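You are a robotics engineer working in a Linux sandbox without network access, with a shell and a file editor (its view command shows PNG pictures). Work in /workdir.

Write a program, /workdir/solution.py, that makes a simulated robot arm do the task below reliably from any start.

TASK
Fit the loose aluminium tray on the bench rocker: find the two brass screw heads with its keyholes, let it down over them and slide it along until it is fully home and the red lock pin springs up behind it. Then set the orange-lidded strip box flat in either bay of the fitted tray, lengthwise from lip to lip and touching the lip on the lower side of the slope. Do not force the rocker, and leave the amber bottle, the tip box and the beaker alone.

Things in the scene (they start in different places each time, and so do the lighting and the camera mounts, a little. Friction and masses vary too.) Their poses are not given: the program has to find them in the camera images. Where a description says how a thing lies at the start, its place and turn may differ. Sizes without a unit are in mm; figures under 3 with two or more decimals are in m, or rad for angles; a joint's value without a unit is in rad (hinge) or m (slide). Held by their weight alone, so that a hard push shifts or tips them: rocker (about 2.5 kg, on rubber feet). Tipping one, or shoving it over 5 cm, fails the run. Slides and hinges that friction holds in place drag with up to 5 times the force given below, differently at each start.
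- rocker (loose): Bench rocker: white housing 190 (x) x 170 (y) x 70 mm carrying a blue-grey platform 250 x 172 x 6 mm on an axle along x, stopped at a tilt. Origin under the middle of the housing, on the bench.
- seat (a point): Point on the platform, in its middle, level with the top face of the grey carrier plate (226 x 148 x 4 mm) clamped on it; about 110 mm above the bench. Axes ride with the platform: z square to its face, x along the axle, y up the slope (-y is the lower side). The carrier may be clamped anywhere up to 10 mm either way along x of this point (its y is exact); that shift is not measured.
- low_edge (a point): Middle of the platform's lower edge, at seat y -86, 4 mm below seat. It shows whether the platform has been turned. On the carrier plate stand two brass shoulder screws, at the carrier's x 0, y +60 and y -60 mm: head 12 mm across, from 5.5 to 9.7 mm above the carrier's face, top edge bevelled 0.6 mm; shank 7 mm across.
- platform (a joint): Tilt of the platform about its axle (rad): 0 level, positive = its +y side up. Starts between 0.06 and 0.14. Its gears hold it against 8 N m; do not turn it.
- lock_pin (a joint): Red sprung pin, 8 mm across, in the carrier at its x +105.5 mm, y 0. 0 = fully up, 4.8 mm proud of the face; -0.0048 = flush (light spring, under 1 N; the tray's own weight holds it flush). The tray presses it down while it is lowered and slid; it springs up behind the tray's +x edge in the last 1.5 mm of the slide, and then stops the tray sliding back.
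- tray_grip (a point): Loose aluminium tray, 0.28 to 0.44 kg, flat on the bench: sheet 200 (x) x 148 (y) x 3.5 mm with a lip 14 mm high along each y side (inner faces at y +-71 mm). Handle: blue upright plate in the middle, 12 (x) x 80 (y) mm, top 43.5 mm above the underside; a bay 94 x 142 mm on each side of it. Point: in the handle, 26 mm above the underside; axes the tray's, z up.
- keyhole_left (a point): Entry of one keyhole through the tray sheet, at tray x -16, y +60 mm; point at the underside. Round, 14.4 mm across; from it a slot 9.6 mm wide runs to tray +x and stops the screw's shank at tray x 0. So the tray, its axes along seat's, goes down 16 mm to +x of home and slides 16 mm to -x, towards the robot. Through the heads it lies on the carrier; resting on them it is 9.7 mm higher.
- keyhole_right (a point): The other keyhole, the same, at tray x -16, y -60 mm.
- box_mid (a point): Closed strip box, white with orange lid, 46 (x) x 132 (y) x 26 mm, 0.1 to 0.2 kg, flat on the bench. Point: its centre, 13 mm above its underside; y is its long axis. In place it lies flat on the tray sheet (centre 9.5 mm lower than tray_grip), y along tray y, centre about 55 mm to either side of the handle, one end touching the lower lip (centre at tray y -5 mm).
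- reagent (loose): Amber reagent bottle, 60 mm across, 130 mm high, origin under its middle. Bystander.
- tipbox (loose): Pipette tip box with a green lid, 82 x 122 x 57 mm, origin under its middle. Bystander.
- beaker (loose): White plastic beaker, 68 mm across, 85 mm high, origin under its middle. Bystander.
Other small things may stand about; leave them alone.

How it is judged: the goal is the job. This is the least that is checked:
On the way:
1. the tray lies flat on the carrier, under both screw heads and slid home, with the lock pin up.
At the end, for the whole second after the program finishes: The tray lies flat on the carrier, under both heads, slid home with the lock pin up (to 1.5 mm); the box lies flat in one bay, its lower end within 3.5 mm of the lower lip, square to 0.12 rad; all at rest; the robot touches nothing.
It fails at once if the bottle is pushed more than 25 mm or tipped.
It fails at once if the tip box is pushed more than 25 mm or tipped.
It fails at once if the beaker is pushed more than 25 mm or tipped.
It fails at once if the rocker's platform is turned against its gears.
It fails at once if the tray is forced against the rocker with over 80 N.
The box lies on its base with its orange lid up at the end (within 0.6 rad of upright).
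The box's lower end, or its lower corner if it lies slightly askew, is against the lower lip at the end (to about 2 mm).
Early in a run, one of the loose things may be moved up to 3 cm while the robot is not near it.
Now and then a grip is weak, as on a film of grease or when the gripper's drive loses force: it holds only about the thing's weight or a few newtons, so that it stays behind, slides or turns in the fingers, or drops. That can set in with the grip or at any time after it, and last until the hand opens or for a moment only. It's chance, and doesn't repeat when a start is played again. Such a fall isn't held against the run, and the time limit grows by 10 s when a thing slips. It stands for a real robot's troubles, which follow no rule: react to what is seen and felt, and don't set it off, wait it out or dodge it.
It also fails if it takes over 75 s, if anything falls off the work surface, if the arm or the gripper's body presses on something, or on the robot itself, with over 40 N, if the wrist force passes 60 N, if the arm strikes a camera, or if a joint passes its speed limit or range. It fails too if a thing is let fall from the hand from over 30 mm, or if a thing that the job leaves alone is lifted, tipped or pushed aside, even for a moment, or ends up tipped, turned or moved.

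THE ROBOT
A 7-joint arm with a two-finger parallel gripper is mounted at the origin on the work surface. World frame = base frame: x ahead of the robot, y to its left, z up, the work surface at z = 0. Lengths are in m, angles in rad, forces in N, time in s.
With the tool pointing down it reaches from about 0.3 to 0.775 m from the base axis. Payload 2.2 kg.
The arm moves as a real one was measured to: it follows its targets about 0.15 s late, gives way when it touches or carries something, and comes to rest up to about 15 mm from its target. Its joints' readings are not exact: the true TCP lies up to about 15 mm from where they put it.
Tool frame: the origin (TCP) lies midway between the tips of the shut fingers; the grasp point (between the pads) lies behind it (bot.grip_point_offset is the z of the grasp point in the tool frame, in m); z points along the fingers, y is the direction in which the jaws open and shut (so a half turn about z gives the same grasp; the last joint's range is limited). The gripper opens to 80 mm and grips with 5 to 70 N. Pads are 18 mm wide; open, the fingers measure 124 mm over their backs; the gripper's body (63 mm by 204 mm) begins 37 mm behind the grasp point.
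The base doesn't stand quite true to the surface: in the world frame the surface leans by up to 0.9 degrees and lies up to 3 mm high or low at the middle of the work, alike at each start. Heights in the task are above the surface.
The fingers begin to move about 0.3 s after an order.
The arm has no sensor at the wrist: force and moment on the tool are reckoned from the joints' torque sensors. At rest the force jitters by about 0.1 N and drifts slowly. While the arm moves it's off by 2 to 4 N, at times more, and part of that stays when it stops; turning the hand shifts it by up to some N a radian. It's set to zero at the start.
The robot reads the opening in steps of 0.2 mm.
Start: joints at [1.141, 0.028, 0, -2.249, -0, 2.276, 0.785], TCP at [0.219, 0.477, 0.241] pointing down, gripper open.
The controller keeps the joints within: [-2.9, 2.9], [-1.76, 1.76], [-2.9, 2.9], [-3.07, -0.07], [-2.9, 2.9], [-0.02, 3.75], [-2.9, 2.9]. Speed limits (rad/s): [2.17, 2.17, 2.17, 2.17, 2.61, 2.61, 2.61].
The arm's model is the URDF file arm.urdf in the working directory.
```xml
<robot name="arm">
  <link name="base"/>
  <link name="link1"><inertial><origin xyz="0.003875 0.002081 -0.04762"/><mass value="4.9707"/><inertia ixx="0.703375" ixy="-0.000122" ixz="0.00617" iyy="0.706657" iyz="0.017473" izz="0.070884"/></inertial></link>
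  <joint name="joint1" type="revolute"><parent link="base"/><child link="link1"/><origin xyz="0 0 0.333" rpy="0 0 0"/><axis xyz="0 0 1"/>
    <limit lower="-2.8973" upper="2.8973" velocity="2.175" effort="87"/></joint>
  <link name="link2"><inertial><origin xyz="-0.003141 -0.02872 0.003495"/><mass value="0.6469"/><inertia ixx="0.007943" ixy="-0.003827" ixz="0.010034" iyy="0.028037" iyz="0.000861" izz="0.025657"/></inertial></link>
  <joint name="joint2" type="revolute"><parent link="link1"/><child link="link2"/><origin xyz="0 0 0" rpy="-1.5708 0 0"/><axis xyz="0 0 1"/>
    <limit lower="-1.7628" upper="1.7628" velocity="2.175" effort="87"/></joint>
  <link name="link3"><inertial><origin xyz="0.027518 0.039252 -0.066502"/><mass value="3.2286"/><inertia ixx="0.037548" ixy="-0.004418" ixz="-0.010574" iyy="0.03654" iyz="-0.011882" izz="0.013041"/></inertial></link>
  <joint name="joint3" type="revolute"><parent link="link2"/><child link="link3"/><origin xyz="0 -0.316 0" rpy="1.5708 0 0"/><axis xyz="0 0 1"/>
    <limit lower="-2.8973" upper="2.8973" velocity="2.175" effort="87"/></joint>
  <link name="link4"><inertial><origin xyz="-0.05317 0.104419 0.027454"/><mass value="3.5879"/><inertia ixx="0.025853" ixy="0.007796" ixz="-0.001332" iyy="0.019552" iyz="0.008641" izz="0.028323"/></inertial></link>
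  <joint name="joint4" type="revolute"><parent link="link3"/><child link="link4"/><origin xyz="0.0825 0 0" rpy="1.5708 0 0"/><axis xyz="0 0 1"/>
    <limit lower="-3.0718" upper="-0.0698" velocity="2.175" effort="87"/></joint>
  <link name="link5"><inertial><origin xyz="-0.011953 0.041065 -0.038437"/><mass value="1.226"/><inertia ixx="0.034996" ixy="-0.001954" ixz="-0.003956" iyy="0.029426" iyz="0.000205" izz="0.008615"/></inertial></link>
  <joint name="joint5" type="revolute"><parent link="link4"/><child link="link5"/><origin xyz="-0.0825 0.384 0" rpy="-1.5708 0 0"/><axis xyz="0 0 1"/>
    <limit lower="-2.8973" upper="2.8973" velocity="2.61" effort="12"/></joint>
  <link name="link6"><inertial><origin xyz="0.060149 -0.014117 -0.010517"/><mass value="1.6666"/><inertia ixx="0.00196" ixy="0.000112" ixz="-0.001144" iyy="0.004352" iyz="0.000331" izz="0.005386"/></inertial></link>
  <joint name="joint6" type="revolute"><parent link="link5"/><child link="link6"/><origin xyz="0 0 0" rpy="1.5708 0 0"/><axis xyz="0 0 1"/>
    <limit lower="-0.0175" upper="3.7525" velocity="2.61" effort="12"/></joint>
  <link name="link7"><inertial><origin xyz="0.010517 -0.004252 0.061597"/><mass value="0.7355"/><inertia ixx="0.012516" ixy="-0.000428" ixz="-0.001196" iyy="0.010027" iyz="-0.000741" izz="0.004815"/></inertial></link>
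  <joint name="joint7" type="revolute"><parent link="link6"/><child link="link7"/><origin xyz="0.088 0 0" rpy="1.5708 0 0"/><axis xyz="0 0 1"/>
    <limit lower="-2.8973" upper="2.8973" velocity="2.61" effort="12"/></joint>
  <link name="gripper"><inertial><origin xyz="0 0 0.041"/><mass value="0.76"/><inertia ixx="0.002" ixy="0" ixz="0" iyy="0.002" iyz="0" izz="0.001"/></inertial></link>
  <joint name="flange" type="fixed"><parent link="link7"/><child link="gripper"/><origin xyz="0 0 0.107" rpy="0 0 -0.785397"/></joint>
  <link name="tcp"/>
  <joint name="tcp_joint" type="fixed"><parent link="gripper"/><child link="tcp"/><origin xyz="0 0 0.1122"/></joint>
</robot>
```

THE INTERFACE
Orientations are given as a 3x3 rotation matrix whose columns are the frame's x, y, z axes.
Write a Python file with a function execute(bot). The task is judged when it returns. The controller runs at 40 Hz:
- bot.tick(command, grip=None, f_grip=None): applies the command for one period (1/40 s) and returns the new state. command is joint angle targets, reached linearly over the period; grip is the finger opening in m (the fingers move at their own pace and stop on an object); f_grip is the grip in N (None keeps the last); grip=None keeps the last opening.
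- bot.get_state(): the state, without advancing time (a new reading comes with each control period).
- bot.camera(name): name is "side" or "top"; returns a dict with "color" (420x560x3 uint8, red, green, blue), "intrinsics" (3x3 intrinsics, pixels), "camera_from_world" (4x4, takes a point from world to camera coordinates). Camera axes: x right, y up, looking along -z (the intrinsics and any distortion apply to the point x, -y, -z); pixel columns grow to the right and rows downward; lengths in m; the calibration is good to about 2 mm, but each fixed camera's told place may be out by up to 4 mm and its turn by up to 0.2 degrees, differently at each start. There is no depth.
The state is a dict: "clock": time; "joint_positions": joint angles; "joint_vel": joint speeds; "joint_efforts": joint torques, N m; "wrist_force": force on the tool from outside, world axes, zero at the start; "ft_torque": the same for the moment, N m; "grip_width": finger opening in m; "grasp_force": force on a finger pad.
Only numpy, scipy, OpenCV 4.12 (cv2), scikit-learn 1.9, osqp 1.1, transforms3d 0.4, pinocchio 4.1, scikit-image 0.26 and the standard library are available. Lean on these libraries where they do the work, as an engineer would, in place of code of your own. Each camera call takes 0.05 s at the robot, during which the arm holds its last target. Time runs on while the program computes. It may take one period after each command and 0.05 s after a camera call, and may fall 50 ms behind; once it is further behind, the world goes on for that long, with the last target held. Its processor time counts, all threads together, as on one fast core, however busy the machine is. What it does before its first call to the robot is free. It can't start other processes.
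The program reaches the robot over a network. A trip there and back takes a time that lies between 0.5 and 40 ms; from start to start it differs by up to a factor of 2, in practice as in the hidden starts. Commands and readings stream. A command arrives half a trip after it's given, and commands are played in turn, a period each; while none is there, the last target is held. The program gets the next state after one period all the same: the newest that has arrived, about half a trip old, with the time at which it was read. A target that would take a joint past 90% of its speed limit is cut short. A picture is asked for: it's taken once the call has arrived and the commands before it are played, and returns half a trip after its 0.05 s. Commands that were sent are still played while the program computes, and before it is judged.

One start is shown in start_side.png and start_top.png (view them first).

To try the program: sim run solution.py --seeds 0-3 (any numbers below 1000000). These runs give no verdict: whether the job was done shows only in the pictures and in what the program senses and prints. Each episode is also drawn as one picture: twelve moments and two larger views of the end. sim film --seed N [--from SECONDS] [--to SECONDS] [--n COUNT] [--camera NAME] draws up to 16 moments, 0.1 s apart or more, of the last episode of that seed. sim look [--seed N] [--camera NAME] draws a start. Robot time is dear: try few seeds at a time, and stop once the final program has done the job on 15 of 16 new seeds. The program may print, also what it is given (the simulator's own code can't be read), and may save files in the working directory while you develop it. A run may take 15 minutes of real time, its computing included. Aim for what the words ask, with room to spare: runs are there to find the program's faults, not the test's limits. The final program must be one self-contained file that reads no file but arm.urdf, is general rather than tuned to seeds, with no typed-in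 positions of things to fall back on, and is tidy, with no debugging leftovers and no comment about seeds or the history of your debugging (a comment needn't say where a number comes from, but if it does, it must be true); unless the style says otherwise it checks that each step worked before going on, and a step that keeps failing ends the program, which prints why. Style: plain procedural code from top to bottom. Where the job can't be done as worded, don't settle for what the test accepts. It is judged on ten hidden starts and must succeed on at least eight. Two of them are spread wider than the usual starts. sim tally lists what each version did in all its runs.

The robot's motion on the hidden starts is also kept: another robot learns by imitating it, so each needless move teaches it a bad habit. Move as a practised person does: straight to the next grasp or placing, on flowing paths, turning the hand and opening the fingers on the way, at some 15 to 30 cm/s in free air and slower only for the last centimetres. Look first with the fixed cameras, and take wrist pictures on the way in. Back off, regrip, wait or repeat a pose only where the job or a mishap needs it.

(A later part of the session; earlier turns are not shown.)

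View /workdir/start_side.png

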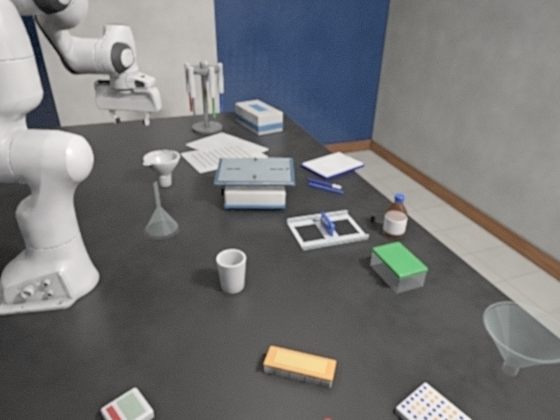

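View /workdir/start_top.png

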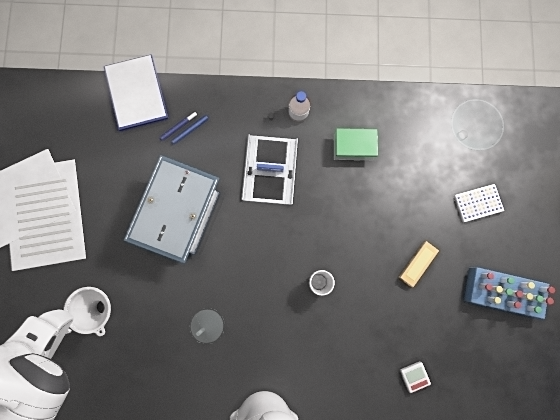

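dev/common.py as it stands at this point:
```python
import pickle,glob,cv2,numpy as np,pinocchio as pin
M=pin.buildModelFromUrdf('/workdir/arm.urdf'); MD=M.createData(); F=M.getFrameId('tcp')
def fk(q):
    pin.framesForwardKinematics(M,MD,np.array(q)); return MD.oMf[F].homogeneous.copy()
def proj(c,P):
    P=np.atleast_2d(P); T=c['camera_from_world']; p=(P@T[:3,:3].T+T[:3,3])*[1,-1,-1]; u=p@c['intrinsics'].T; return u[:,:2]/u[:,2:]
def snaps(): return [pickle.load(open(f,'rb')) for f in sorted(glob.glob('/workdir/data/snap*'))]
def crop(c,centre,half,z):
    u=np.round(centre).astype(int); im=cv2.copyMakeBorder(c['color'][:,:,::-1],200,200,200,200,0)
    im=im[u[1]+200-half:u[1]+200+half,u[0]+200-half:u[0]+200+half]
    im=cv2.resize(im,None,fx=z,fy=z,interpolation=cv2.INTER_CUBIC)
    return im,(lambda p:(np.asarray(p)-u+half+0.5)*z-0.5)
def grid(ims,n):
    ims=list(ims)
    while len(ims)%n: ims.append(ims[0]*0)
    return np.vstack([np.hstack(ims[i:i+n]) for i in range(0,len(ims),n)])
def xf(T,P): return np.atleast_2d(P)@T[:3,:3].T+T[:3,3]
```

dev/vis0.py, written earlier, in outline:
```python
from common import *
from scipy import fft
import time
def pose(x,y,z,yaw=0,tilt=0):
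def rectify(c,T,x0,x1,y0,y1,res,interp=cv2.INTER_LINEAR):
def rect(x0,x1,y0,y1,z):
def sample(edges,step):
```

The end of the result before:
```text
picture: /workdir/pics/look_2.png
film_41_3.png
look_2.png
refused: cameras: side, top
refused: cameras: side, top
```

```bash
cd /workdir/dev; cat > vis2.py <<'E'
from common import *
from vis0 import pose,rectify
from types import SimpleNamespace as Record
from numpy.lib.stride_tricks import sliding_window_view
from scipy.special import ndtr
import time
np.set_printoptions(suppress=True,linewidth=170)
MM=.001
inv=np.linalg.inv
PAR=dict(top=.4,side=.75,dev=12,noise=4,floor=.25)
def make_view(c,name):
    P=c['intrinsics']@np.diag([1,-1,-1.])@c['camera_from_world'][:3]
    return Record(image=c['color'].astype(np.float32),P=P,eye=inv(c['camera_from_world'])[:3,3],shift=np.zeros(2),blur=PAR[name])
def project(v,X):
    u=X@v.P[:,:3].T+v.P[:,3]; return u[...,:2]/u[...,2:]+v.shift
def pixels(v,u):
    return cv2.remap(v.image,u.reshape(len(u),-1,2).astype(np.float32),None,cv2.INTER_LINEAR,borderMode=cv2.BORDER_REPLICATE).reshape(u.shape[:-1]+(3,))
def shape(blocks,piece=18):
    mids=[];halves=[];tag=[]
    for k,b in enumerate(blocks):
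        lim=np.reshape(b[:6],(3,2)).astype(float)
        for ax in range(3):
            L=lim[ax,1]-lim[ax,0]-6
            if L<5: continue
            n=max(1,round(L/piece)); i,j=(ax+1)%3,(ax+2)%3
            for a in lim[i]:
                for c in lim[j]:
                    for t in range(n):
                        m=np.zeros(3);h=np.zeros(3); m[[ax,i,j]]=lim[ax,0]+3+(t+.5)*L/n,a,c; h[ax]=L/n/2
                        mids.append(m);halves.append(h); tag.append((k,)+tuple('*' if z==ax else float(m[z]) for z in range(3)))
    b=np.array(blocks,float)
    return Record(blocks=b[:,:6].reshape(-1,3,2)*MM,paint=b[:,6].astype(int),mid=np.array(mids)*MM,half=np.array(halves)*MM,tag=tag)
def cast(sh,eye,X):
    """depth (1 at X) and face seen along rays"""
    k=(1/(X-eye+1e-12)).astype(np.float32).reshape(-1,3).T; depth=np.full(k.shape[1],np.inf,np.float32); face=np.zeros(k.shape[1],int)
    for b,p in zip((sh.blocks-eye[:,None]).astype(np.float32),sh.paint):
        lo,hi=b[:,:1]*k,b[:,1:]*k; en=np.minimum(lo,hi); near=en.max(0)
        hit=np.flatnonzero((near<np.maximum(lo,hi).min(0))&(near<depth))
        depth[hit]=near[hit]; face[hit]=2+3*p+en[:,hit].argmax(0)
    return depth.reshape(X.shape[:-1]),face.reshape(X.shape[:-1])
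RAYS=np.arange(-4,4,1/8)+1/16; TAPS=np.arange(-2.5,2.6,.5)
def outline(sh,T,v,screens=()):
    eye=xf(inv(T),v.eye)[0]; ray=sh.mid-eye; n=np.cross(sh.half,ray); n/=np.linalg.norm(n,axis=1)[:,None]
    d,f=cast(sh,eye,sh.mid+np.array([-1,1])[:,None,None]*.0002*n)
    ok=(f[0]!=f[1])&(abs(d.min(0)-1)<.002)
    for S,B in screens:
        for k in (-1,1): ok&=cast(S,xf(inv(B),v.eye)[0],xf(inv(B)@T,sh.mid+k*sh.half))[0]>1
    u=project(v,xf(T,sh.mid)); a=project(v,xf(T,sh.mid+sh.half))-u; L=np.linalg.norm(a,axis=1); ok&=L>1
    nn=a[:,::-1]*[1,-1]/L[:,None]
    n*=.001/((project(v,xf(T,sh.mid+.001*n))-u)*nn).sum(1)[:,None]
    idx=np.flatnonzero(ok)
    _,first=np.unique(np.round(np.c_[sh.mid[idx]*2000,sh.half[idx]>0]),axis=0,return_index=True); idx=idx[first]
    f=cast(sh,eye,sh.mid[idx,None]+n[idx,None]*RAYS[:,None])[1]; f[(f==0)&(RAYS>0)]=1
    W=np.exp(-.5*((TAPS[:,None]-RAYS)/np.hypot(v.blur,.41))**2); W/=W.sum(1)[:,None]
    nf=5+3*sh.paint.max(); B=W@np.eye(nf)[f]
    spread=np.r_[150,150,[PAR['dev']]*(nf-2)]
    C=(B*spread**2)@B.transpose(0,2,1)+PAR['noise']**2*np.eye(len(TAPS))+30**2+(2*TAPS)*(2*TAPS)[:,None]
    Wh=inv(np.linalg.cholesky(C))
    return Record(idx=idx,white=Wh,basis=Wh@B,trust=np.ones(len(idx)))
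def profiles(sh,T,v,idx,s):
    X=xf(T,sh.mid[idx]); u=project(v,X); d=project(v,X+sh.half[idx]@T[:3,:3].T)-u
    n=d[:,::-1]*[1,-1]/np.linalg.norm(d,axis=1)[:,None]
    return X,n,pixels(v,u[:,None,None]+n[:,None,None]*s[:,None,None]+d[:,None,None]*np.linspace(-.85,.85,7)[:,None]).mean(2)-128
def measure(sh,T,v,o,reach):
    m=int(reach*4); X,n,prof=profiles(sh,T,v,o.idx,np.arange(-10-m,11+m)/4)
    Y=o.white[:,None]@sliding_window_view(prof,21,axis=1)[...,::2].transpose(0,1,3,2)
    B=o.basis; k=np.full(len(B),m); r=np.arange(len(B))
    for _ in range(2):
        A=(B*o.trust[:,None,None]).reshape(-1,B.shape[2])
        col=np.linalg.solve(A.T@B.reshape(A.shape)+1e-4*np.eye(A.shape[1]),A.T@Y[r,k].reshape(-1,3))
        cost=((Y-(B@col)[:,None])**2).mean(3).sum(2)
        k=(cost+((np.arange(2*m+1)-m)/m)**2).argmin(1); inner=(k>0)&(k<2*m); k=k.clip(1,2*m-1)
        a,b,c=cost[r,k-1],cost[r,k],cost[r,k+1]; o.trust=1/(1+(b/15)**2)
    curv=np.maximum(a-2*b+c,1e-6)
    off=(k-m+(.5*(a-c)/curv).clip(-1,1))/4
    w=inner/((1+b/5)/(8*curv)+PAR['floor']**2)
    o.cost=b
    return X,n,off,w
def vote(sh,T,v,o,reach):
    X,n,prof=profiles(sh,T,v,o.idx,np.arange(-3*reach-1,3*reach+2)/2)
    g=np.linalg.norm(prof[:,2:]-prof[:,:-2],axis=2); g=g/(g+40)
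    t=np.mgrid[-reach:reach+.1:.5,-reach:reach+.1:.5].reshape(2,-1)
    sc=np.take_along_axis(g,np.round(2*n@t).astype(int)+3*reach,1).mean(0)
    return t[:,sc.argmax()]
def fit(sh,T0,views,sigma,drift,reaches=(2,1.5,1,1,1),screens=(),dbg=None,wide=5):
    T=T0.copy(); x=np.zeros(6+2*len(views)); pr=1/np.r_[sigma,[drift]*2*len(views)]**2
    for it,reach in enumerate((0,)*(wide>0)+reaches):
        if it in (0,2): seen=[outline(sh,T,v,screens) for v in views]
        A=[];r=[];W=[];ms=[]
        for k,(v,o) in enumerate(zip(views,seen)):
            if reach: X,n,off,w=measure(sh,T,v,o,reach); ms.append((o.idx,off,w,o.cost))
            else: X,n,_=profiles(sh,T,v,o.idx,TAPS); off=n@vote(sh,T,v,o,wide); w=np.ones(len(X))*10
            depth=X@v.P[2,:3]+v.P[2,3]
            g=(n@v.P[:2,:3]-(n*(project(v,X)-v.shift)).sum(1)[:,None]*v.P[2,:3])/depth[:,None]@T[:3,:3]
            J=np.zeros((len(X),len(x))); J[:,:3]=g; J[:,3:6]=np.cross(sh.mid[o.idx],g)*(reach>0); J[:,6+2*k:8+2*k]=n
            A.append(J);r.append(off);W.append(w)
        A,r,W=np.vstack(A),np.concatenate(r),np.concatenate(W); dx=np.zeros(len(x))
        for scale in np.array([2,1,.5,.5])*(reach or 10):
            w=W/(1+((r-A@dx)/scale)**2)**2
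            dx=np.linalg.solve(A.T@(w[:,None]*A)+np.diag(pr),A.T@(w*r)-pr*x)
        x+=dx; T=T0@pin.SE3(pin.exp3(x[3:6]),x[:3]).homogeneous
        for k,v in enumerate(views): v.shift=v.shift+dx[6+2*k:8+2*k]
    if dbg is not None: dbg.append(ms)
    return T,np.mean((W>4)*(abs(r-A@dx)<.5))
def tray(a=20,b=89,c=44,lip=14): return shape([(-100,100,c,71,0,3.5,0),(-100,100,-71,-c,0,3.5,0),(-100,-b,-c,c,0,3.5,0),(b,100,-c,c,0,3.5,0),(-a,a,-c,c,0,3.5,0),(-100,100,71,74,0,lip,0),(-100,100,-74,-71,0,lip,0),(-6,6,-40,40,0,43.5,1)])
def carrier(r0=79,r1=82,rh=-3,sw=4):
    s=shape([(-113,113,-74,74,-4,0,0),(47.5,92,-sw,sw,-1,.01,1),(-92,-47.5,-sw,sw,-1,.01,1),(-125,125,-86,86,-10,-4,2),(-120,120,r0,r1,-5,rh,3),(-120,120,-r1,-r0,-5,rh,3)])
    k=abs(s.mid[:,0])<.114; s.mid=s.mid[k]; s.half=s.half[k]; s.tag=[t for t,kk in zip(s.tag,k) if kk]
    return s
def draw(sh,T,v,ms,z=6,half=55):
    u=project(v,T[:3,3]); im,f=crop(dict(color=v.image.astype(np.uint8)),u,half,z); idx,off,w,_=ms
    for i,o,ww in zip(idx,off,w):
        a,b=f(project(v,xf(T,[sh.mid[i]-.6*sh.half[i],sh.mid[i]+.6*sh.half[i]])))
        cv2.line(im,tuple((a*16).astype(int)),tuple((b*16).astype(int)),(0,255,255) if ww<4 else (0,255,0) if abs(o)<.5 else (0,0,255),1,cv2.LINE_AA,4)
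    return im
def stats(sh,DB):
    from collections import defaultdict
    for k in range(len(DB[0])):
        S=defaultdict(list)
        for ms in DB:
            for i,o,ww,c in zip(*ms[k]): S[sh.tag[i]].append((o,ww,c))
        for t,a in sorted(S.items(),key=str):
            a=np.array(a)
            if len(a)>60: print(k,t,len(a),'med %.2f mad %.2f w %.1f cost %.1f'%(np.median(a[:,0]),1.5*np.median(abs(a[:,0]-np.median(a[:,0]))),a[:,1].mean(),np.median(a[:,2])))
D=snaps(); co=pickle.load(open('/tmp/coarse.pkl','rb'))
def batch(k,sh,n=40,ims=None):
    z,tilt,sg=[(0,0,[.02,.02,.005,.02,.02,.1]),(.11,.1,[.02,.02,.005,.04,.02,.1])][k]
    DB=[]; out=[]
    for i,(d,o) in enumerate(zip(D[:n],co)):
        V=[make_view(d[c],c) for c in ('top','side')]; t=time.time()
        T,s=fit(sh,pose(o[k][1],o[k][2],z,o[k][3],tilt),V,sg,1.2,dbg=DB); t=time.time()-t
        out.append(np.r_[T[:3,3],pin.rpy.matrixToRpy(T[:3,:3]),V[0].shift,V[1].shift,s,t])
        if i<3 and ims is not None: ims+=[draw(sh,T,v,m,4) for v,m in zip(V,DB[-1])]
    return np.array(out),DB
if __name__=='__main__':
    ims=[]
    for k,sh in enumerate([tray(),carrier()]):
        out,DB=batch(k,sh,ims=ims); print(out[:14].round(3)); stats(sh,DB)
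        print(out.mean(0).round(4),out.std(0).round(4),np.sort(out[:,3]).round(3),sep='\n')
    cv2.imwrite('/tmp/a.png',grid(ims,4))
E
export OMP_NUM_THREADS=1 OPENBLAS_NUM_THREADS=1; python vis2.py
```

```text
[[ 0.586 -0.17   0.002  0.01  -0.003 -0.473 -4.881  0.134  0.881  1.419  0.823  0.109]
 [ 0.542 -0.14   0.001 -0.002 -0.012  0.432 -1.765 -1.154  0.399  1.4    0.71   0.1  ]
 [ 0.526 -0.193  0.004  0.005 -0.005 -0.389 -1.524 -0.571  0.063  2.041  0.824  0.096]
 [ 0.613  0.011  0.004  0.032 -0.016  0.041 -1.774 -0.219 -0.585  0.508  0.794  0.099]
 [ 0.469 -0.003  0.006  0.004 -0.009  0.158 -0.038  0.123 -0.164  2.489  0.783  0.101]
 [ 0.651 -0.19  -0.    -0.003 -0.013  0.495  0.761 -0.3   -0.314 -0.602  0.766  0.1  ]
 [ 0.486 -0.168  0.003  0.014 -0.009 -0.024 -1.801 -0.767  0.245  1.498  0.832  0.097]
 [ 0.515 -0.108  0.004  0.011 -0.011 -0.031 -1.362 -0.793  0.037  0.948  0.783  0.098]
 [ 0.555 -0.017  0.006  0.012 -0.009 -0.066 -2.999 -2.1   -1.229  1.592  0.815  0.097]
 [ 0.527 -0.104  0.007  0.02   0.004 -0.376 -2.362 -0.379  0.215  0.615  0.81   0.096]
 [ 0.514 -0.122  0.002 -0.035 -0.012  0.453  1.481 -1.227 -0.497 -0.444  0.753  0.103]
 [ 0.608 -0.028  0.006  0.011 -0.016  0.358 -1.305 -1.334 -1.539  0.751  0.875  0.106]
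 [ 0.514 -0.15   0.006  0.023 -0.01   0.123 -1.997  0.636  0.598  0.234  0.785  0.102]
 [ 0.577 -0.042  0.005 -0.019 -0.007  0.483  1.008 -1.854 -0.881  1.543  0.789  0.099]]
0 (0, '*', 44.0, 3.5) 320 med 0.10 mad 0.15 w 14.3 cost 27.8
0 (1, '*', -44.0, 0.0) 208 med -0.05 mad 0.10 w 14.8 cost 11.6
0 (1, '*', -44.0, 3.5) 320 med -0.08 mad 0.11 w 14.7 cost 13.7
0 (1, '*', -71.0, 3.5) 308 med -0.03 mad 0.35 w 7.8 cost 114.7
0 (2, -100.0, '*', 3.5) 200 med -0.19 mad 0.10 w 14.9 cost 19.7
0 (2, -89.0, '*', 3.5) 200 med 0.00 mad 0.09 w 15.0 cost 22.4
0 (3, 100.0, '*', 3.5) 200 med 0.14 mad 0.12 w 14.9 cost 25.2
0 (3, 89.0, '*', 0.0) 195 med 0.01 mad 0.07 w 14.9 cost 11.1
0 (3, 89.0, '*', 3.5) 200 med 0.01 mad 0.07 w 15.0 cost 11.1
0 (4, -20.0, '*', 0.0) 140 med 0.09 mad 0.12 w 14.3 cost 19.3
0 (4, -20.0, '*', 3.5) 200 med 0.10 mad 0.10 w 14.3 cost 22.4
0 (4, 20.0, '*', 3.5) 200 med -0.08 mad 0.09 w 14.7 cost 26.5
0 (5, '*', 71.0, 14.0) 154 med 0.19 mad 0.13 w 13.1 cost 53.4
0 (5, '*', 74.0, 14.0) 440 med 0.15 mad 0.16 w 12.8 cost 38.8
0 (6, '*', -71.0, 14.0) 396 med -0.09 mad 0.13 w 11.6 cost 90.7
0 (6, '*', -74.0, 14.0) 440 med -0.04 mad 0.12 w 12.5 cost 73.5
0 (7, -6.0, '*', 43.5) 160 med 0.02 mad 0.55 w 5.8 cost 24.6
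0 (7, 6.0, '*', 43.5) 160 med -0.02 mad 0.11 w 12.8 cost 13.8
1 (0, '*', 44.0, 0.0) 262 med -0.26 mad 0.35 w 9.6 cost 3.0
1 (0, '*', 44.0, 3.5) 300 med -0.29 mad 0.40 w 9.5 cost 2.1
1 (0, '*', 71.0, 3.5) 394 med -0.21 mad 0.96 w 6.1 cost 10.8
1 (1, '*', -44.0, 3.5) 320 med 0.79 mad 0.32 w 6.5 cost 13.7
1 (2, -100.0, '*', 0.0) 150 med 0.04 mad 0.10 w 12.9 cost 3.1
1 (2, -100.0, '*', 3.5) 200 med 0.08 mad 0.11 w 13.0 cost 2.9
1 (2, -89.0, '*', 3.5) 200 med -0.30 mad 0.21 w 14.1 cost 4.7
1 (3, 100.0, '*', 3.5) 200 med -0.27 mad 0.15 w 14.4 cost 3.5
1 (3, 89.0, '*', 0.0) 185 med 0.10 mad 0.16 w 13.5 cost 3.0
1 (3, 89.0, '*', 3.5) 200 med 0.13 mad 0.15 w 13.3 cost 2.7
1 (4, -20.0, '*', 0.0) 155 med 0.06 mad 0.19 w 12.0 cost 2.9
1 (4, -20.0, '*', 3.5) 200 med 0.17 mad 0.24 w 12.2 cost 3.3
1 (4, 20.0, '*', 3.5) 94 med -0.47 mad 0.19 w 13.1 cost 5.9
1 (5, '*', 71.0, 14.0) 409 med 0.14 mad 0.25 w 10.1 cost 10.7
1 (5, '*', 74.0, 14.0) 414 med 0.13 mad 0.26 w 9.1 cost 5.0
1 (6, '*', -74.0, 0.0) 440 med -0.18 mad 0.52 w 6.6 cost 8.7
1 (6, '*', -74.0, 14.0) 440 med -0.17 mad 0.48 w 7.8 cost 7.6
1 (7, -6.0, '*', 43.5) 160 med -0.08 mad 0.78 w 5.9 cost 8.1
1 (7, -6.0, -40.0, '*') 80 med 0.08 mad 0.94 w 5.6 cost 7.4
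1 (7, -6.0, 40.0, '*') 64 med -0.54 mad 0.70 w 5.2 cost 8.1
1 (7, 6.0, '*', 43.5) 160 med 0.36 mad 0.57 w 5.8 cost 5.9
1 (7, 6.0, -40.0, '*') 80 med 0.31 mad 1.00 w 5.2 cost 8.6
[ 0.5604 -0.0828  0.0044  0.011  -0.0076  0.0518 -1.824  -0.6365 -0.0295  1.0521  0.791   0.0983]
[0.0608 0.0729 0.0023 0.0128 0.0061 0.3057 1.1748 0.7862 0.7439 0.9982 0.0401 0.0073]
[-0.035 -0.019 -0.004 -0.003 -0.002 -0.002  0.003  0.004  0.005  0.005  0.005  0.006  0.006  0.008  0.008  0.01   0.011  0.011  0.012  0.013  0.013  0.013  0.014  0.014
  0.015  0.016  0.016  0.016  0.016  0.018  0.02   0.02   0.02   0.021  0.022  0.023  0.024  0.025  0.032  0.04 ]
[[ 0.449  0.274  0.112  0.097 -0.011  0.36  -0.342  1.539  2.615  2.66   0.96   0.105]
 [ 0.586  0.152  0.115  0.114 -0.004 -0.388 -0.391 -0.131 -0.793  1.215  0.94   0.109]
 [ 0.459  0.283  0.106  0.102 -0.012  0.064 -0.346  0.713  0.559  1.618  0.854  0.105]
 [ 0.533  0.325  0.123  0.076 -0.015 -0.341  1.393 -0.378 -0.099  2.863  0.812  0.11 ]
 [ 0.554  0.231  0.115  0.091 -0.008 -0.326  2.163  0.844 -1.02   1.13   0.861  0.113]
 [ 0.549  0.147  0.11   0.093 -0.007 -0.173  0.516  0.737 -0.581 -0.098  0.965  0.114]
 [ 0.447  0.235  0.114  0.107 -0.007  0.23   1.404 -0.202  0.022  2.535  0.867  0.11 ]
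 [ 0.542  0.134  0.111  0.105 -0.006 -0.217 -0.749 -0.27  -0.711 -0.143  0.956  0.106]
 [ 0.507  0.319  0.122  0.068 -0.012  0.22   1.883 -1.543 -1.355  3.701  0.935  0.112]
 [ 0.552  0.216  0.114  0.118 -0.003 -0.096  0.551  0.502  0.297 -0.068  0.864  0.102]
 [ 0.526  0.17   0.116  0.088 -0.003 -0.283  0.479 -0.181 -0.647 -0.175  0.911  0.109]
 [ 0.513  0.225  0.11   0.12  -0.009 -0.258  0.525 -0.541 -1.739  0.54   0.851  0.108]
 [ 0.576  0.146  0.113  0.086 -0.005 -0.375 -0.527  0.865  0.685 -0.612  0.975  0.119]
 [ 0.567  0.198  0.111  0.112 -0.014 -0.192 -0.225 -0.426 -0.701  1.449  0.854  0.109]]
0 (0, '*', -74.0, -4.0) 156 med 0.02 mad 0.05 w 14.9 cost 5.5
0 (0, '*', -74.0, 0.0) 480 med 0.03 mad 0.08 w 14.6 cost 7.5
0 (0, '*', 74.0, 0.0) 480 med -0.06 mad 0.05 w 14.7 cost 12.6
0 (0, -113.0, '*', 0.0) 320 med -0.21 mad 0.15 w 13.5 cost 10.6
0 (0, 113.0, '*', 0.0) 320 med 0.25 mad 0.19 w 12.5 cost 12.5
0 (1, '*', -4.0, -1.0) 76 med -0.05 mad 0.17 w 13.8 cost 11.3
0 (1, '*', -4.0, 0.01) 80 med -0.06 mad 0.16 w 13.8 cost 12.0
0 (1, '*', 4.0, -1.0) 76 med 0.15 mad 0.15 w 14.4 cost 8.6
0 (1, '*', 4.0, 0.01) 80 med 0.14 mad 0.15 w 14.3 cost 9.2
0 (2, '*', -4.0, -1.0) 76 med -0.11 mad 0.14 w 13.7 cost 10.1
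0 (2, '*', -4.0, 0.01) 80 med -0.12 mad 0.17 w 13.5 cost 12.6
0 (2, '*', 4.0, -1.0) 76 med 0.19 mad 0.12 w 14.2 cost 8.2
0 (2, '*', 4.0, 0.01) 80 med 0.19 mad 0.11 w 14.3 cost 7.8
0 (3, '*', -86.0, -10.0) 154 med -0.05 mad 0.08 w 12.2 cost 20.3
0 (3, '*', -86.0, -4.0) 560 med -0.04 mad 0.08 w 12.2 cost 25.4
0 (3, '*', 86.0, -4.0) 560 med 0.05 mad 0.07 w 14.5 cost 7.3
0 (4, '*', 79.0, -3.0) 520 med 0.03 mad 0.05 w 14.6 cost 17.3
0 (4, '*', 79.0, -5.0) 325 med 0.02 mad 0.07 w 14.6 cost 17.9
0 (4, '*', 82.0, -3.0) 520 med 0.02 mad 0.05 w 14.8 cost 12.5
0 (4, '*', 82.0, -5.0) 91 med 0.06 mad 0.06 w 14.6 cost 14.9
0 (5, '*', -79.0, -3.0) 520 med -0.04 mad 0.05 w 14.8 cost 13.7
0 (5, '*', -79.0, -5.0) 429 med -0.04 mad 0.05 w 14.8 cost 13.2
0 (5, '*', -82.0, -3.0) 520 med -0.04 mad 0.05 w 14.5 cost 14.1
0 (5, '*', -82.0, -5.0) 520 med -0.03 mad 0.05 w 14.4 cost 13.5
1 (0, '*', -74.0, -4.0) 480 med 0.06 mad 0.14 w 8.7 cost 1.4
1 (0, '*', -74.0, 0.0) 480 med 0.11 mad 0.21 w 7.5 cost 1.0
1 (0, '*', 74.0, 0.0) 480 med -0.05 mad 0.31 w 7.1 cost 1.3
1 (0, -113.0, '*', -4.0) 144 med 0.00 mad 0.19 w 9.0 cost 1.6
1 (0, -113.0, '*', 0.0) 320 med 0.01 mad 0.18 w 9.1 cost 1.5
1 (0, 113.0, '*', 0.0) 320 med 0.06 mad 0.29 w 7.6 cost 2.1
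1 (1, '*', -4.0, 0.01) 80 med -0.57 mad 0.64 w 6.1 cost 1.2
1 (1, '*', 4.0, 0.01) 80 med -0.49 mad 0.65 w 7.2 cost 1.0
1 (2, '*', -4.0, 0.01) 80 med -0.62 mad 0.57 w 6.5 cost 1.2
1 (2, '*', 4.0, 0.01) 80 med -0.56 mad 0.66 w 7.0 cost 0.9
1 (3, '*', -86.0, -10.0) 560 med -0.12 mad 0.34 w 9.6 cost 2.7
1 (3, '*', -86.0, -4.0) 560 med 0.01 mad 0.16 w 9.0 cost 2.0
1 (3, '*', 86.0, -4.0) 560 med -0.08 mad 0.33 w 7.4 cost 1.5
1 (4, '*', 82.0, -3.0) 520 med -0.07 mad 0.29 w 7.4 cost 1.3
1 (5, '*', -79.0, -3.0) 520 med 0.05 mad 0.13 w 8.7 cost 1.3
1 (5, '*', -82.0, -3.0) 520 med 0.05 mad 0.13 w 8.8 cost 1.3
[ 0.517   0.2117  0.1142  0.0976 -0.0083 -0.0912  0.376   0.0817 -0.0878  1.401   0.8978  0.1136]
[0.048  0.0704 0.0041 0.0151 0.0046 0.2173 0.7494 0.739  0.8383 1.2749 0.0424 0.0081]
[0.068 0.068 0.072 0.074 0.076 0.081 0.084 0.086 0.086 0.086 0.087 0.088 0.09  0.091 0.091 0.093 0.093 0.093 0.095 0.097 0.099 0.099 0.1   0.101 0.102 0.105 0.106 0.107
 0.107 0.108 0.108 0.11  0.112 0.114 0.117 0.118 0.12  0.121 0.122 0.127]
```

```bash
cd /workdir/dev; cat > t4.py <<'E'
from vis2 import *
R=pickle.load(open('/tmp/fine.pkl','rb'))
rows=[]
for k,lines,rng,xs in [(0,[(-74,0),(-74,14),(-71,14),(-44,3.5),(44,0),(44,3.5),(71,3.5),(71,14),(74,14)],115,np.linspace(.04,.07,20)),(1,[(-86,-10),(-86,-4),(-74,-4),(-74,0),(-4,0),(4,0),(74,0),(86,-4)],125,np.r_[np.linspace(.05,.064,10),np.linspace(.076,.088,10)])]:
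  ims=[]
  for i in range(12):
    o=R[k][i]; T=pose(o[0],o[1],o[2] if k==0 else .11,o[5],.008 if k==0 else .1); v=make_view(D[i]['side'],'side')
    ys=np.linspace(-rng,rng+10,500)*MM
    X=np.stack(np.broadcast_arrays(xs[:,None],ys[None],0*ys[None]),-1)
    u=project(v,X@T[:3,:3].T+T[:3,3]); p=cv2.remap(v.image,u.astype(np.float32),None,cv2.INTER_CUBIC).mean(0)
    im=np.full((260,500,3),255,np.uint8); e=xf(inv(T),v.eye)[0]*1000
    for y,z in lines:
        yy=e[1]+(y-e[1])*e[2]/(e[2]-z); x=int((yy+rng)/(2*rng+10)*499); cv2.line(im,(x,0),(x,260),(200,200,200))
    for c in range(3): cv2.polylines(im,[np.c_[np.arange(500),258-p[:,c]].astype(np.int32)],False,[(0,0,255),(0,160,0),(255,0,0)][c],1,cv2.LINE_AA)
    cv2.rectangle(im,(0,0),(499,259),0); ims.append(im)
  rows.append(grid(ims,4))
cv2.imwrite('/tmp/a.png',np.vstack(rows))
E
python t4.py
```

View /tmp/a.png

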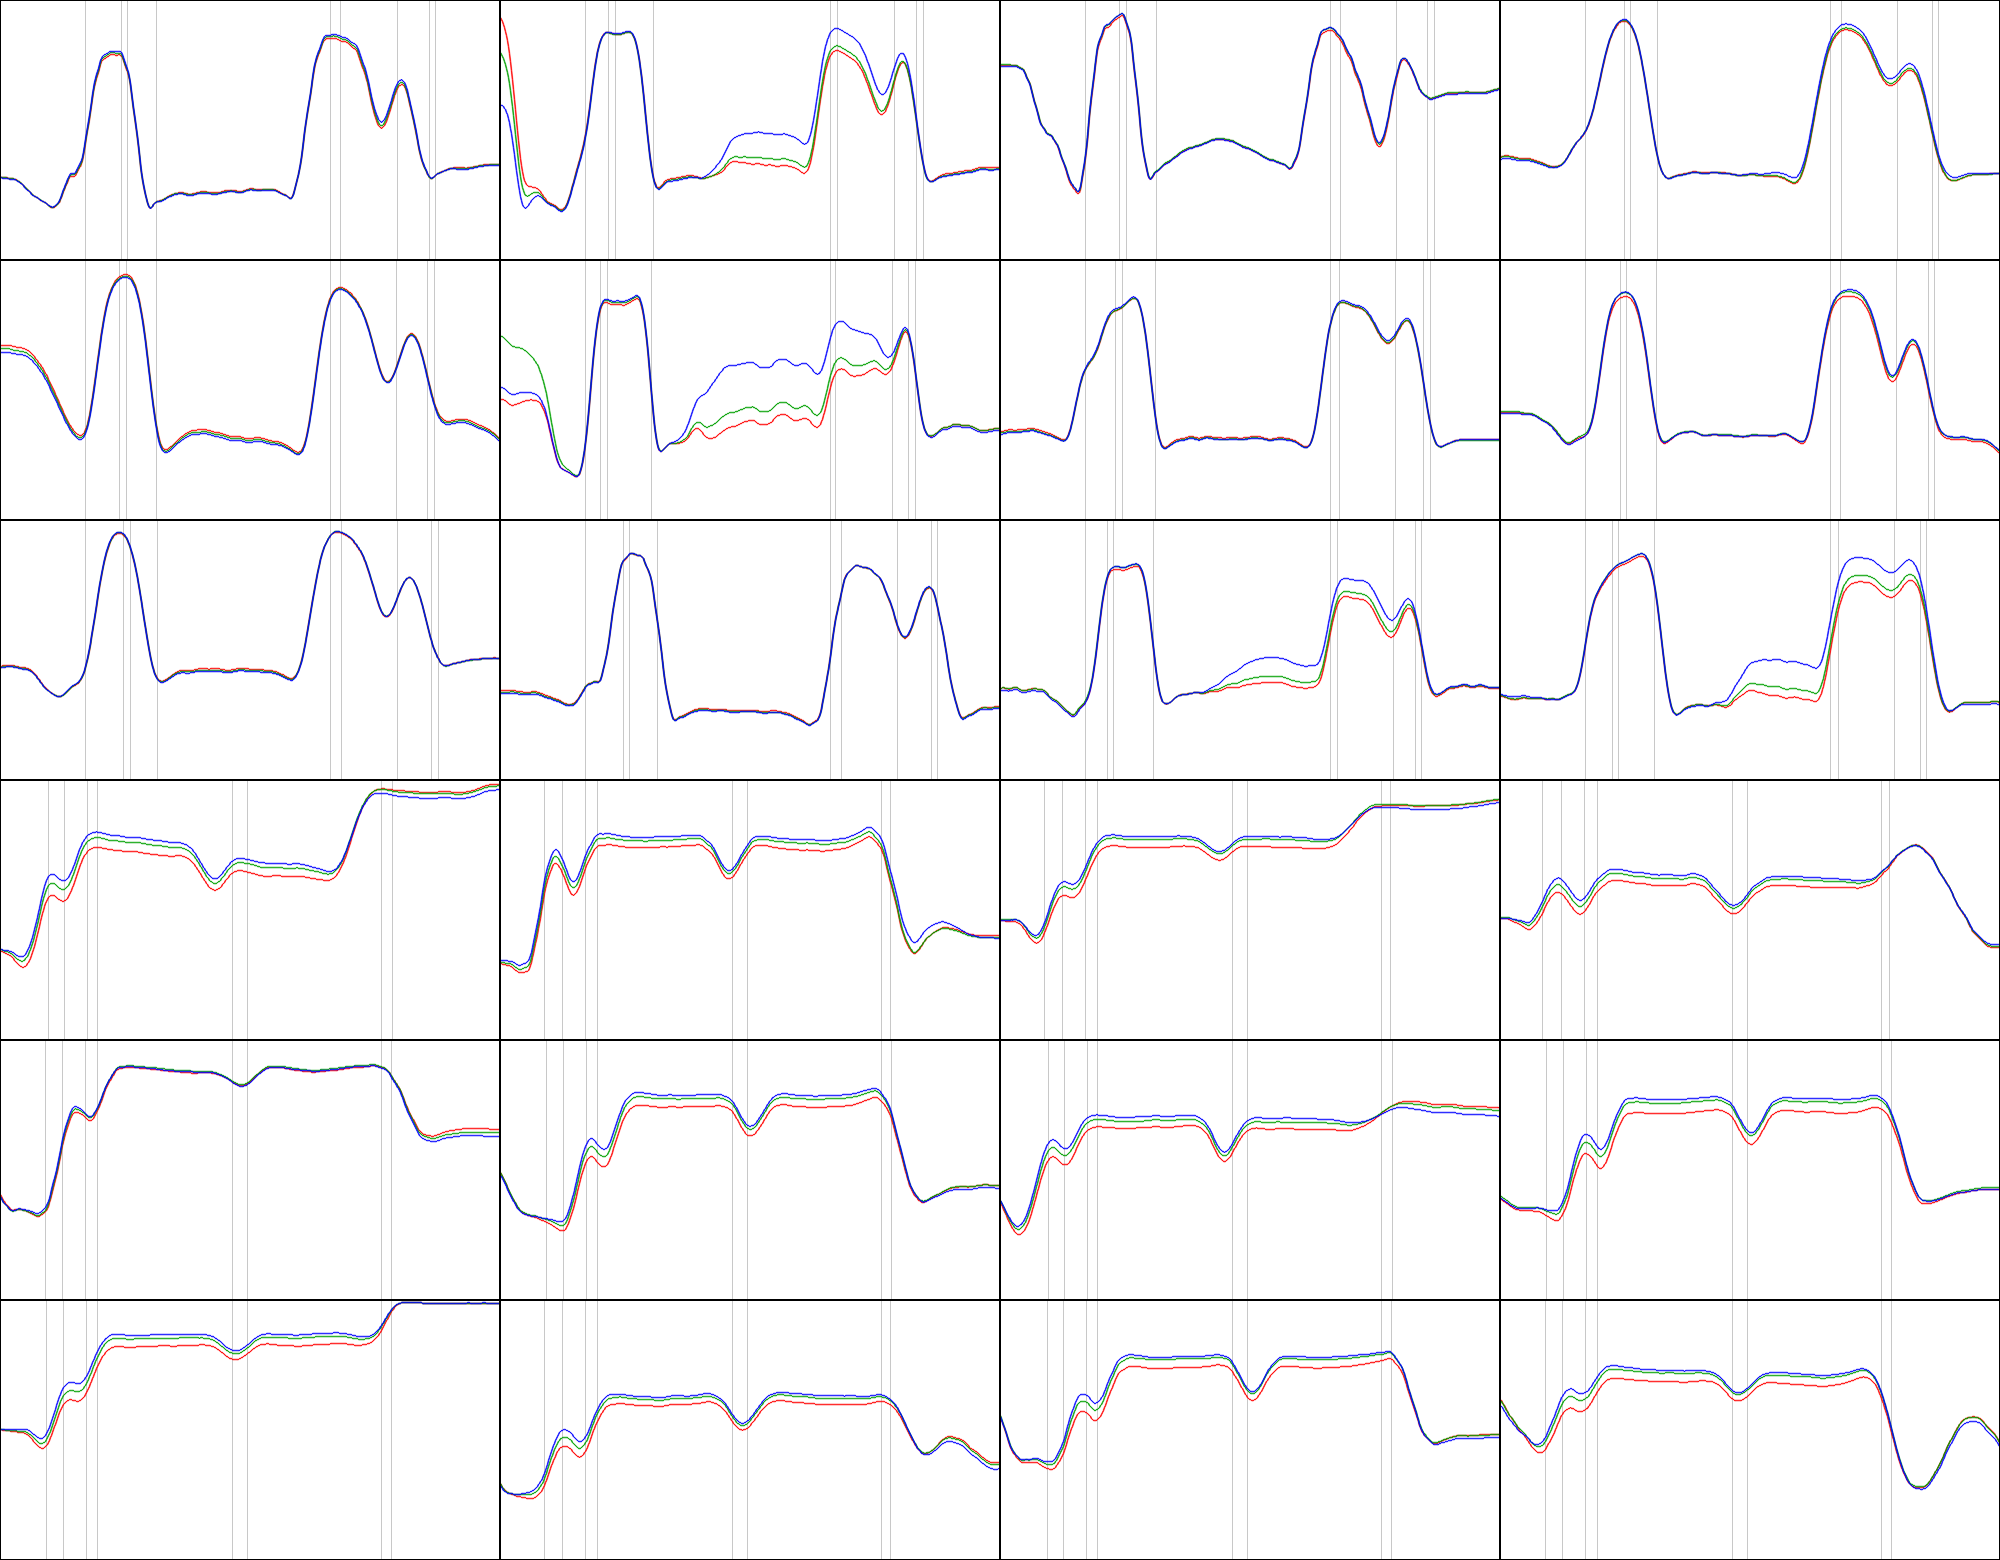

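```bash
cd /workdir; cat > dev/motion.py <<'E'
import numpy as np, pinocchio as pin
from types import SimpleNamespace as Record
from scipy.ndimage import convolve1d
MM=.001; DT=.025
MODEL=pin.buildModelFromUrdf('/workdir/arm.urdf'); DATA=MODEL.createData()
FLANGE=MODEL.getFrameId('gripper')
HAND=MODEL.addFrame(pin.Frame('hand',MODEL.frames[FLANGE].parentJoint,MODEL.frames[FLANGE].placement*pin.SE3(np.array([[0,1,0],[1,0,0],[0,0,-1.]]),np.array([0,0,.1034])),pin.OP_FRAME)); DATA=MODEL.createData()
KQ=np.diag([40,30,50,25,35,25,10.]);KX=np.diag([750,750,750,15,15,15.]);DQ=np.diag([4,6,5,5,3,2,1.]);DX=np.diag([37,37,37,2,2,2.])
FRICTION=np.array([.8,1.16,.7,.9,.7,.7,.42])
def pose(xyz,yaw=0,tilt=0,pitch=0): return pin.SE3(pin.rpy.rpyToMatrix(tilt,pitch,yaw),np.array(xyz,float)).homogeneous
def hand_pose(q):
    pin.framesForwardKinematics(MODEL,DATA,q); return DATA.oMf[HAND].homogeneous
def jacobian(q,f=HAND): return pin.computeFrameJacobian(MODEL,DATA,q,f,pin.LOCAL_WORLD_ALIGNED).copy()
def gap(A,B): return np.r_[A[:3,3]-B[:3,3],pin.log3(A[:3,:3]@B[:3,:3].T)]
def solve(T,q):
    for _ in range(3):
        J=jacobian(q); J[:,2]=0; q=q+J.T@np.linalg.solve(J@J.T+1e-5*np.eye(6),gap(T,hand_pose(q)))
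    return q
def start(bot):
    s=bot.get_state(); q=s['joint_positions']
    return Record(bot=bot,state=s,plan=[q]*8,goal=hand_pose(q),bias=np.zeros(7),friction=np.zeros(7),load=3.,grip=.08,force=40)
def step(arm,T,learn=True):
    q=solve(T,arm.plan[-1]); H=arm.plan=arm.plan[1:]+[q]; arm.goal=T; qm=arm.state['joint_positions']
    J=jacobian(q); Jf=jacobian(q,FLANGE); K=Jf.T@KX@Jf+KQ; D=Jf.T@DX@Jf+DQ
    ff=pin.crba(MODEL,DATA,q)@(H[-1]-2*H[-2]+H[-3])/DT**2+D@(H[-1]-H[-3])/(2*DT)
    e=(H[-5]+H[-6])/2-qm; arm.lag=J[:3]@e; speed=np.linalg.norm(J[:3]@(q-H[0]))/(7*DT)
    if learn: arm.bias+=2*DT*(K@e)/(1+(speed/.02)**2)
    arm.friction+=.5*(.85*FRICTION*np.tanh((q-qm)/.0008)-arm.friction)
    arm.state=arm.bot.tick(H[-2]+np.linalg.solve(K,ff+arm.bias+arm.friction+J[2]*arm.load),grip=arm.grip,f_grip=arm.force)
def path(T0,legs,ease=.5):
    X=[np.r_[T0[:3,3],pin.rpy.matrixToRpy(T0[:3,:3])]]; t=[0]
    for T,v in legs:
        x=np.r_[T[:3,3],pin.rpy.matrixToRpy(T[:3,:3])]; d=x-X[-1]
        t.append(t[-1]+max(np.linalg.norm(d[:3])/v,np.linalg.norm(d[3:])/1.2,DT)); X.append(x)
    k=np.hanning(int(ease/DT)|1); tt=np.arange(-ease/2,t[-1]+ease/2+DT,DT)
    Y=convolve1d(np.array([np.interp(tt,t,c) for c in np.transpose(X)]),k/k.sum(),mode='nearest').T
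    return [pose(y[:3],y[5],y[3],y[4]) for y in Y[1:]]
def move(arm,legs,ease=.5):
    for T in path(arm.goal,legs,ease): step(arm,T)
def hold(arm,t,learn=True):
    for _ in range(round(t/DT)): step(arm,arm.goal,learn)
E
cat > dev/rec.py <<'E'
import pickle,numpy as np,time,hashlib
class Rec:
    def __init__(s,bot): s.b=bot; s.L=[]; s.P=[]; s.grip_point_offset=bot.grip_point_offset; s.arm=None; s.notes=[]
    def get_state(s): return s.b.get_state()
    def tick(s,c,grip=None,f_grip=None):
        r=s.b.tick(c,grip=grip,f_grip=f_grip); s.L.append(dict(r,c=np.array(c),grip=grip,f=f_grip,plan=None if s.arm is None else s.arm.plan[-1])); return r
    def camera(s,n):
        r=s.b.camera(n); s.P.append(dict(r,name=n,s=s.b.get_state())); return r
    def save(s,tag):
        key=hashlib.md5(s.P[0]['camera_from_world'].tobytes()).hexdigest()[:6]; fn=f'data/{tag}_{key}.pkl'
        pickle.dump((s.L,s.P,s.notes),open(fn,'wb')); print('log',fn)
E
cat > dev/exp1.py <<'E'
import sys; sys.path.insert(0,'/workdir/dev')
from motion import *
from rec import Rec
import vis0,vis1
def execute(bot):
    bot=Rec(bot)
    try: run(bot)
    finally: bot.save('exp1')
def run(bot):
    top,side=bot.camera('top'),bot.camera('side')
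    a=vis0.search(top,vis0.TRAY,.004); b=vis0.search(top,vis0.ROCK,.108)
    V=[vis1.make_view(top)]
    tray,_=vis1.fit(vis1.TRAY,pose((a[1],a[2],.003),a[3]),V,[.02,.02,1e-4,1e-4,1e-4,.1],.01)
    seat,_=vis1.fit(vis1.CARRIER,pose((b[1],b[2],.113),b[3],.1),V,[.02,.02,1e-4,1e-4,1e-4,.1],.01)
    bot.notes.append((tray,seat))
    arm=start(bot); bot.arm=arm; arm.grip=.06
    pic=lambda:(bot.camera('top'),bot.camera('side'))
    G=pose((0,0,.029),0,-.1); C=pose((.003,0,0))
    up=lambda T,z:pose((0,0,z))@T
    move(arm,[(up(C@tray@G,.17),.28),(up(C@tray@G,.09),.2)]); hold(arm,.2); pic()
    move(arm,[(up(C@tray@G,.02),.15),(C@tray@G,.05)]); hold(arm,.2); pic()
    arm.grip=0; arm.force=50; hold(arm,1.); pic(); arm.load+=3.5
    move(arm,[(up(C@tray@G,.01),.05),(up(C@tray@G,.15),.2)]); hold(arm,.3); pic()
    move(arm,[(C@seat@pose((.016,0,.04))@G,.2)]); hold(arm,.4); pic()
    move(arm,[(C@seat@pose((.016,0,.02))@G,.05)]); hold(arm,.4); pic()
    for T in path(arm.goal,[(C@seat@pose((.016,0,-.008))@G,.02)],.3):
        step(arm,T,False)
        if arm.lag[2]<-.005: break
    hold(arm,.5,False); pic()
E
sim run dev/exp1.py --seeds 3-5
```

```text
seed 3: ran (16.33 s, 0.09 s of it while the program computed)
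  peaks (forces smoothed over 0.04 s; joint_speed as a share of its limit): {'wrist_N': 5.5, 'joint_speed': 0.31}
  printed:
    log data/exp1_09f20d.pkl
seed 4: ran (14.99 s, 0.11 s of it while the program computed)
  peaks (forces smoothed over 0.04 s; joint_speed as a share of its limit): {'wrist_N': 5.68, 'joint_speed': 0.29}
  printed:
    log data/exp1_247380.pkl
seed 5: ran (16.0 s, 0.1 s of it while the program computed)
  peaks (forces smoothed over 0.04 s; joint_speed as a share of its limit): {'wrist_N': 5.13, 'joint_speed': 0.36}
  printed:
    log data/exp1_c09d9d.pkl
seed 3 drawn, picture: /workdir/pics/film_44_3.png
seed 4 drawn, picture: /workdir/pics/film_44_4.png
seed 5 drawn, picture: /workdir/pics/film_44_5.png
3 run
```

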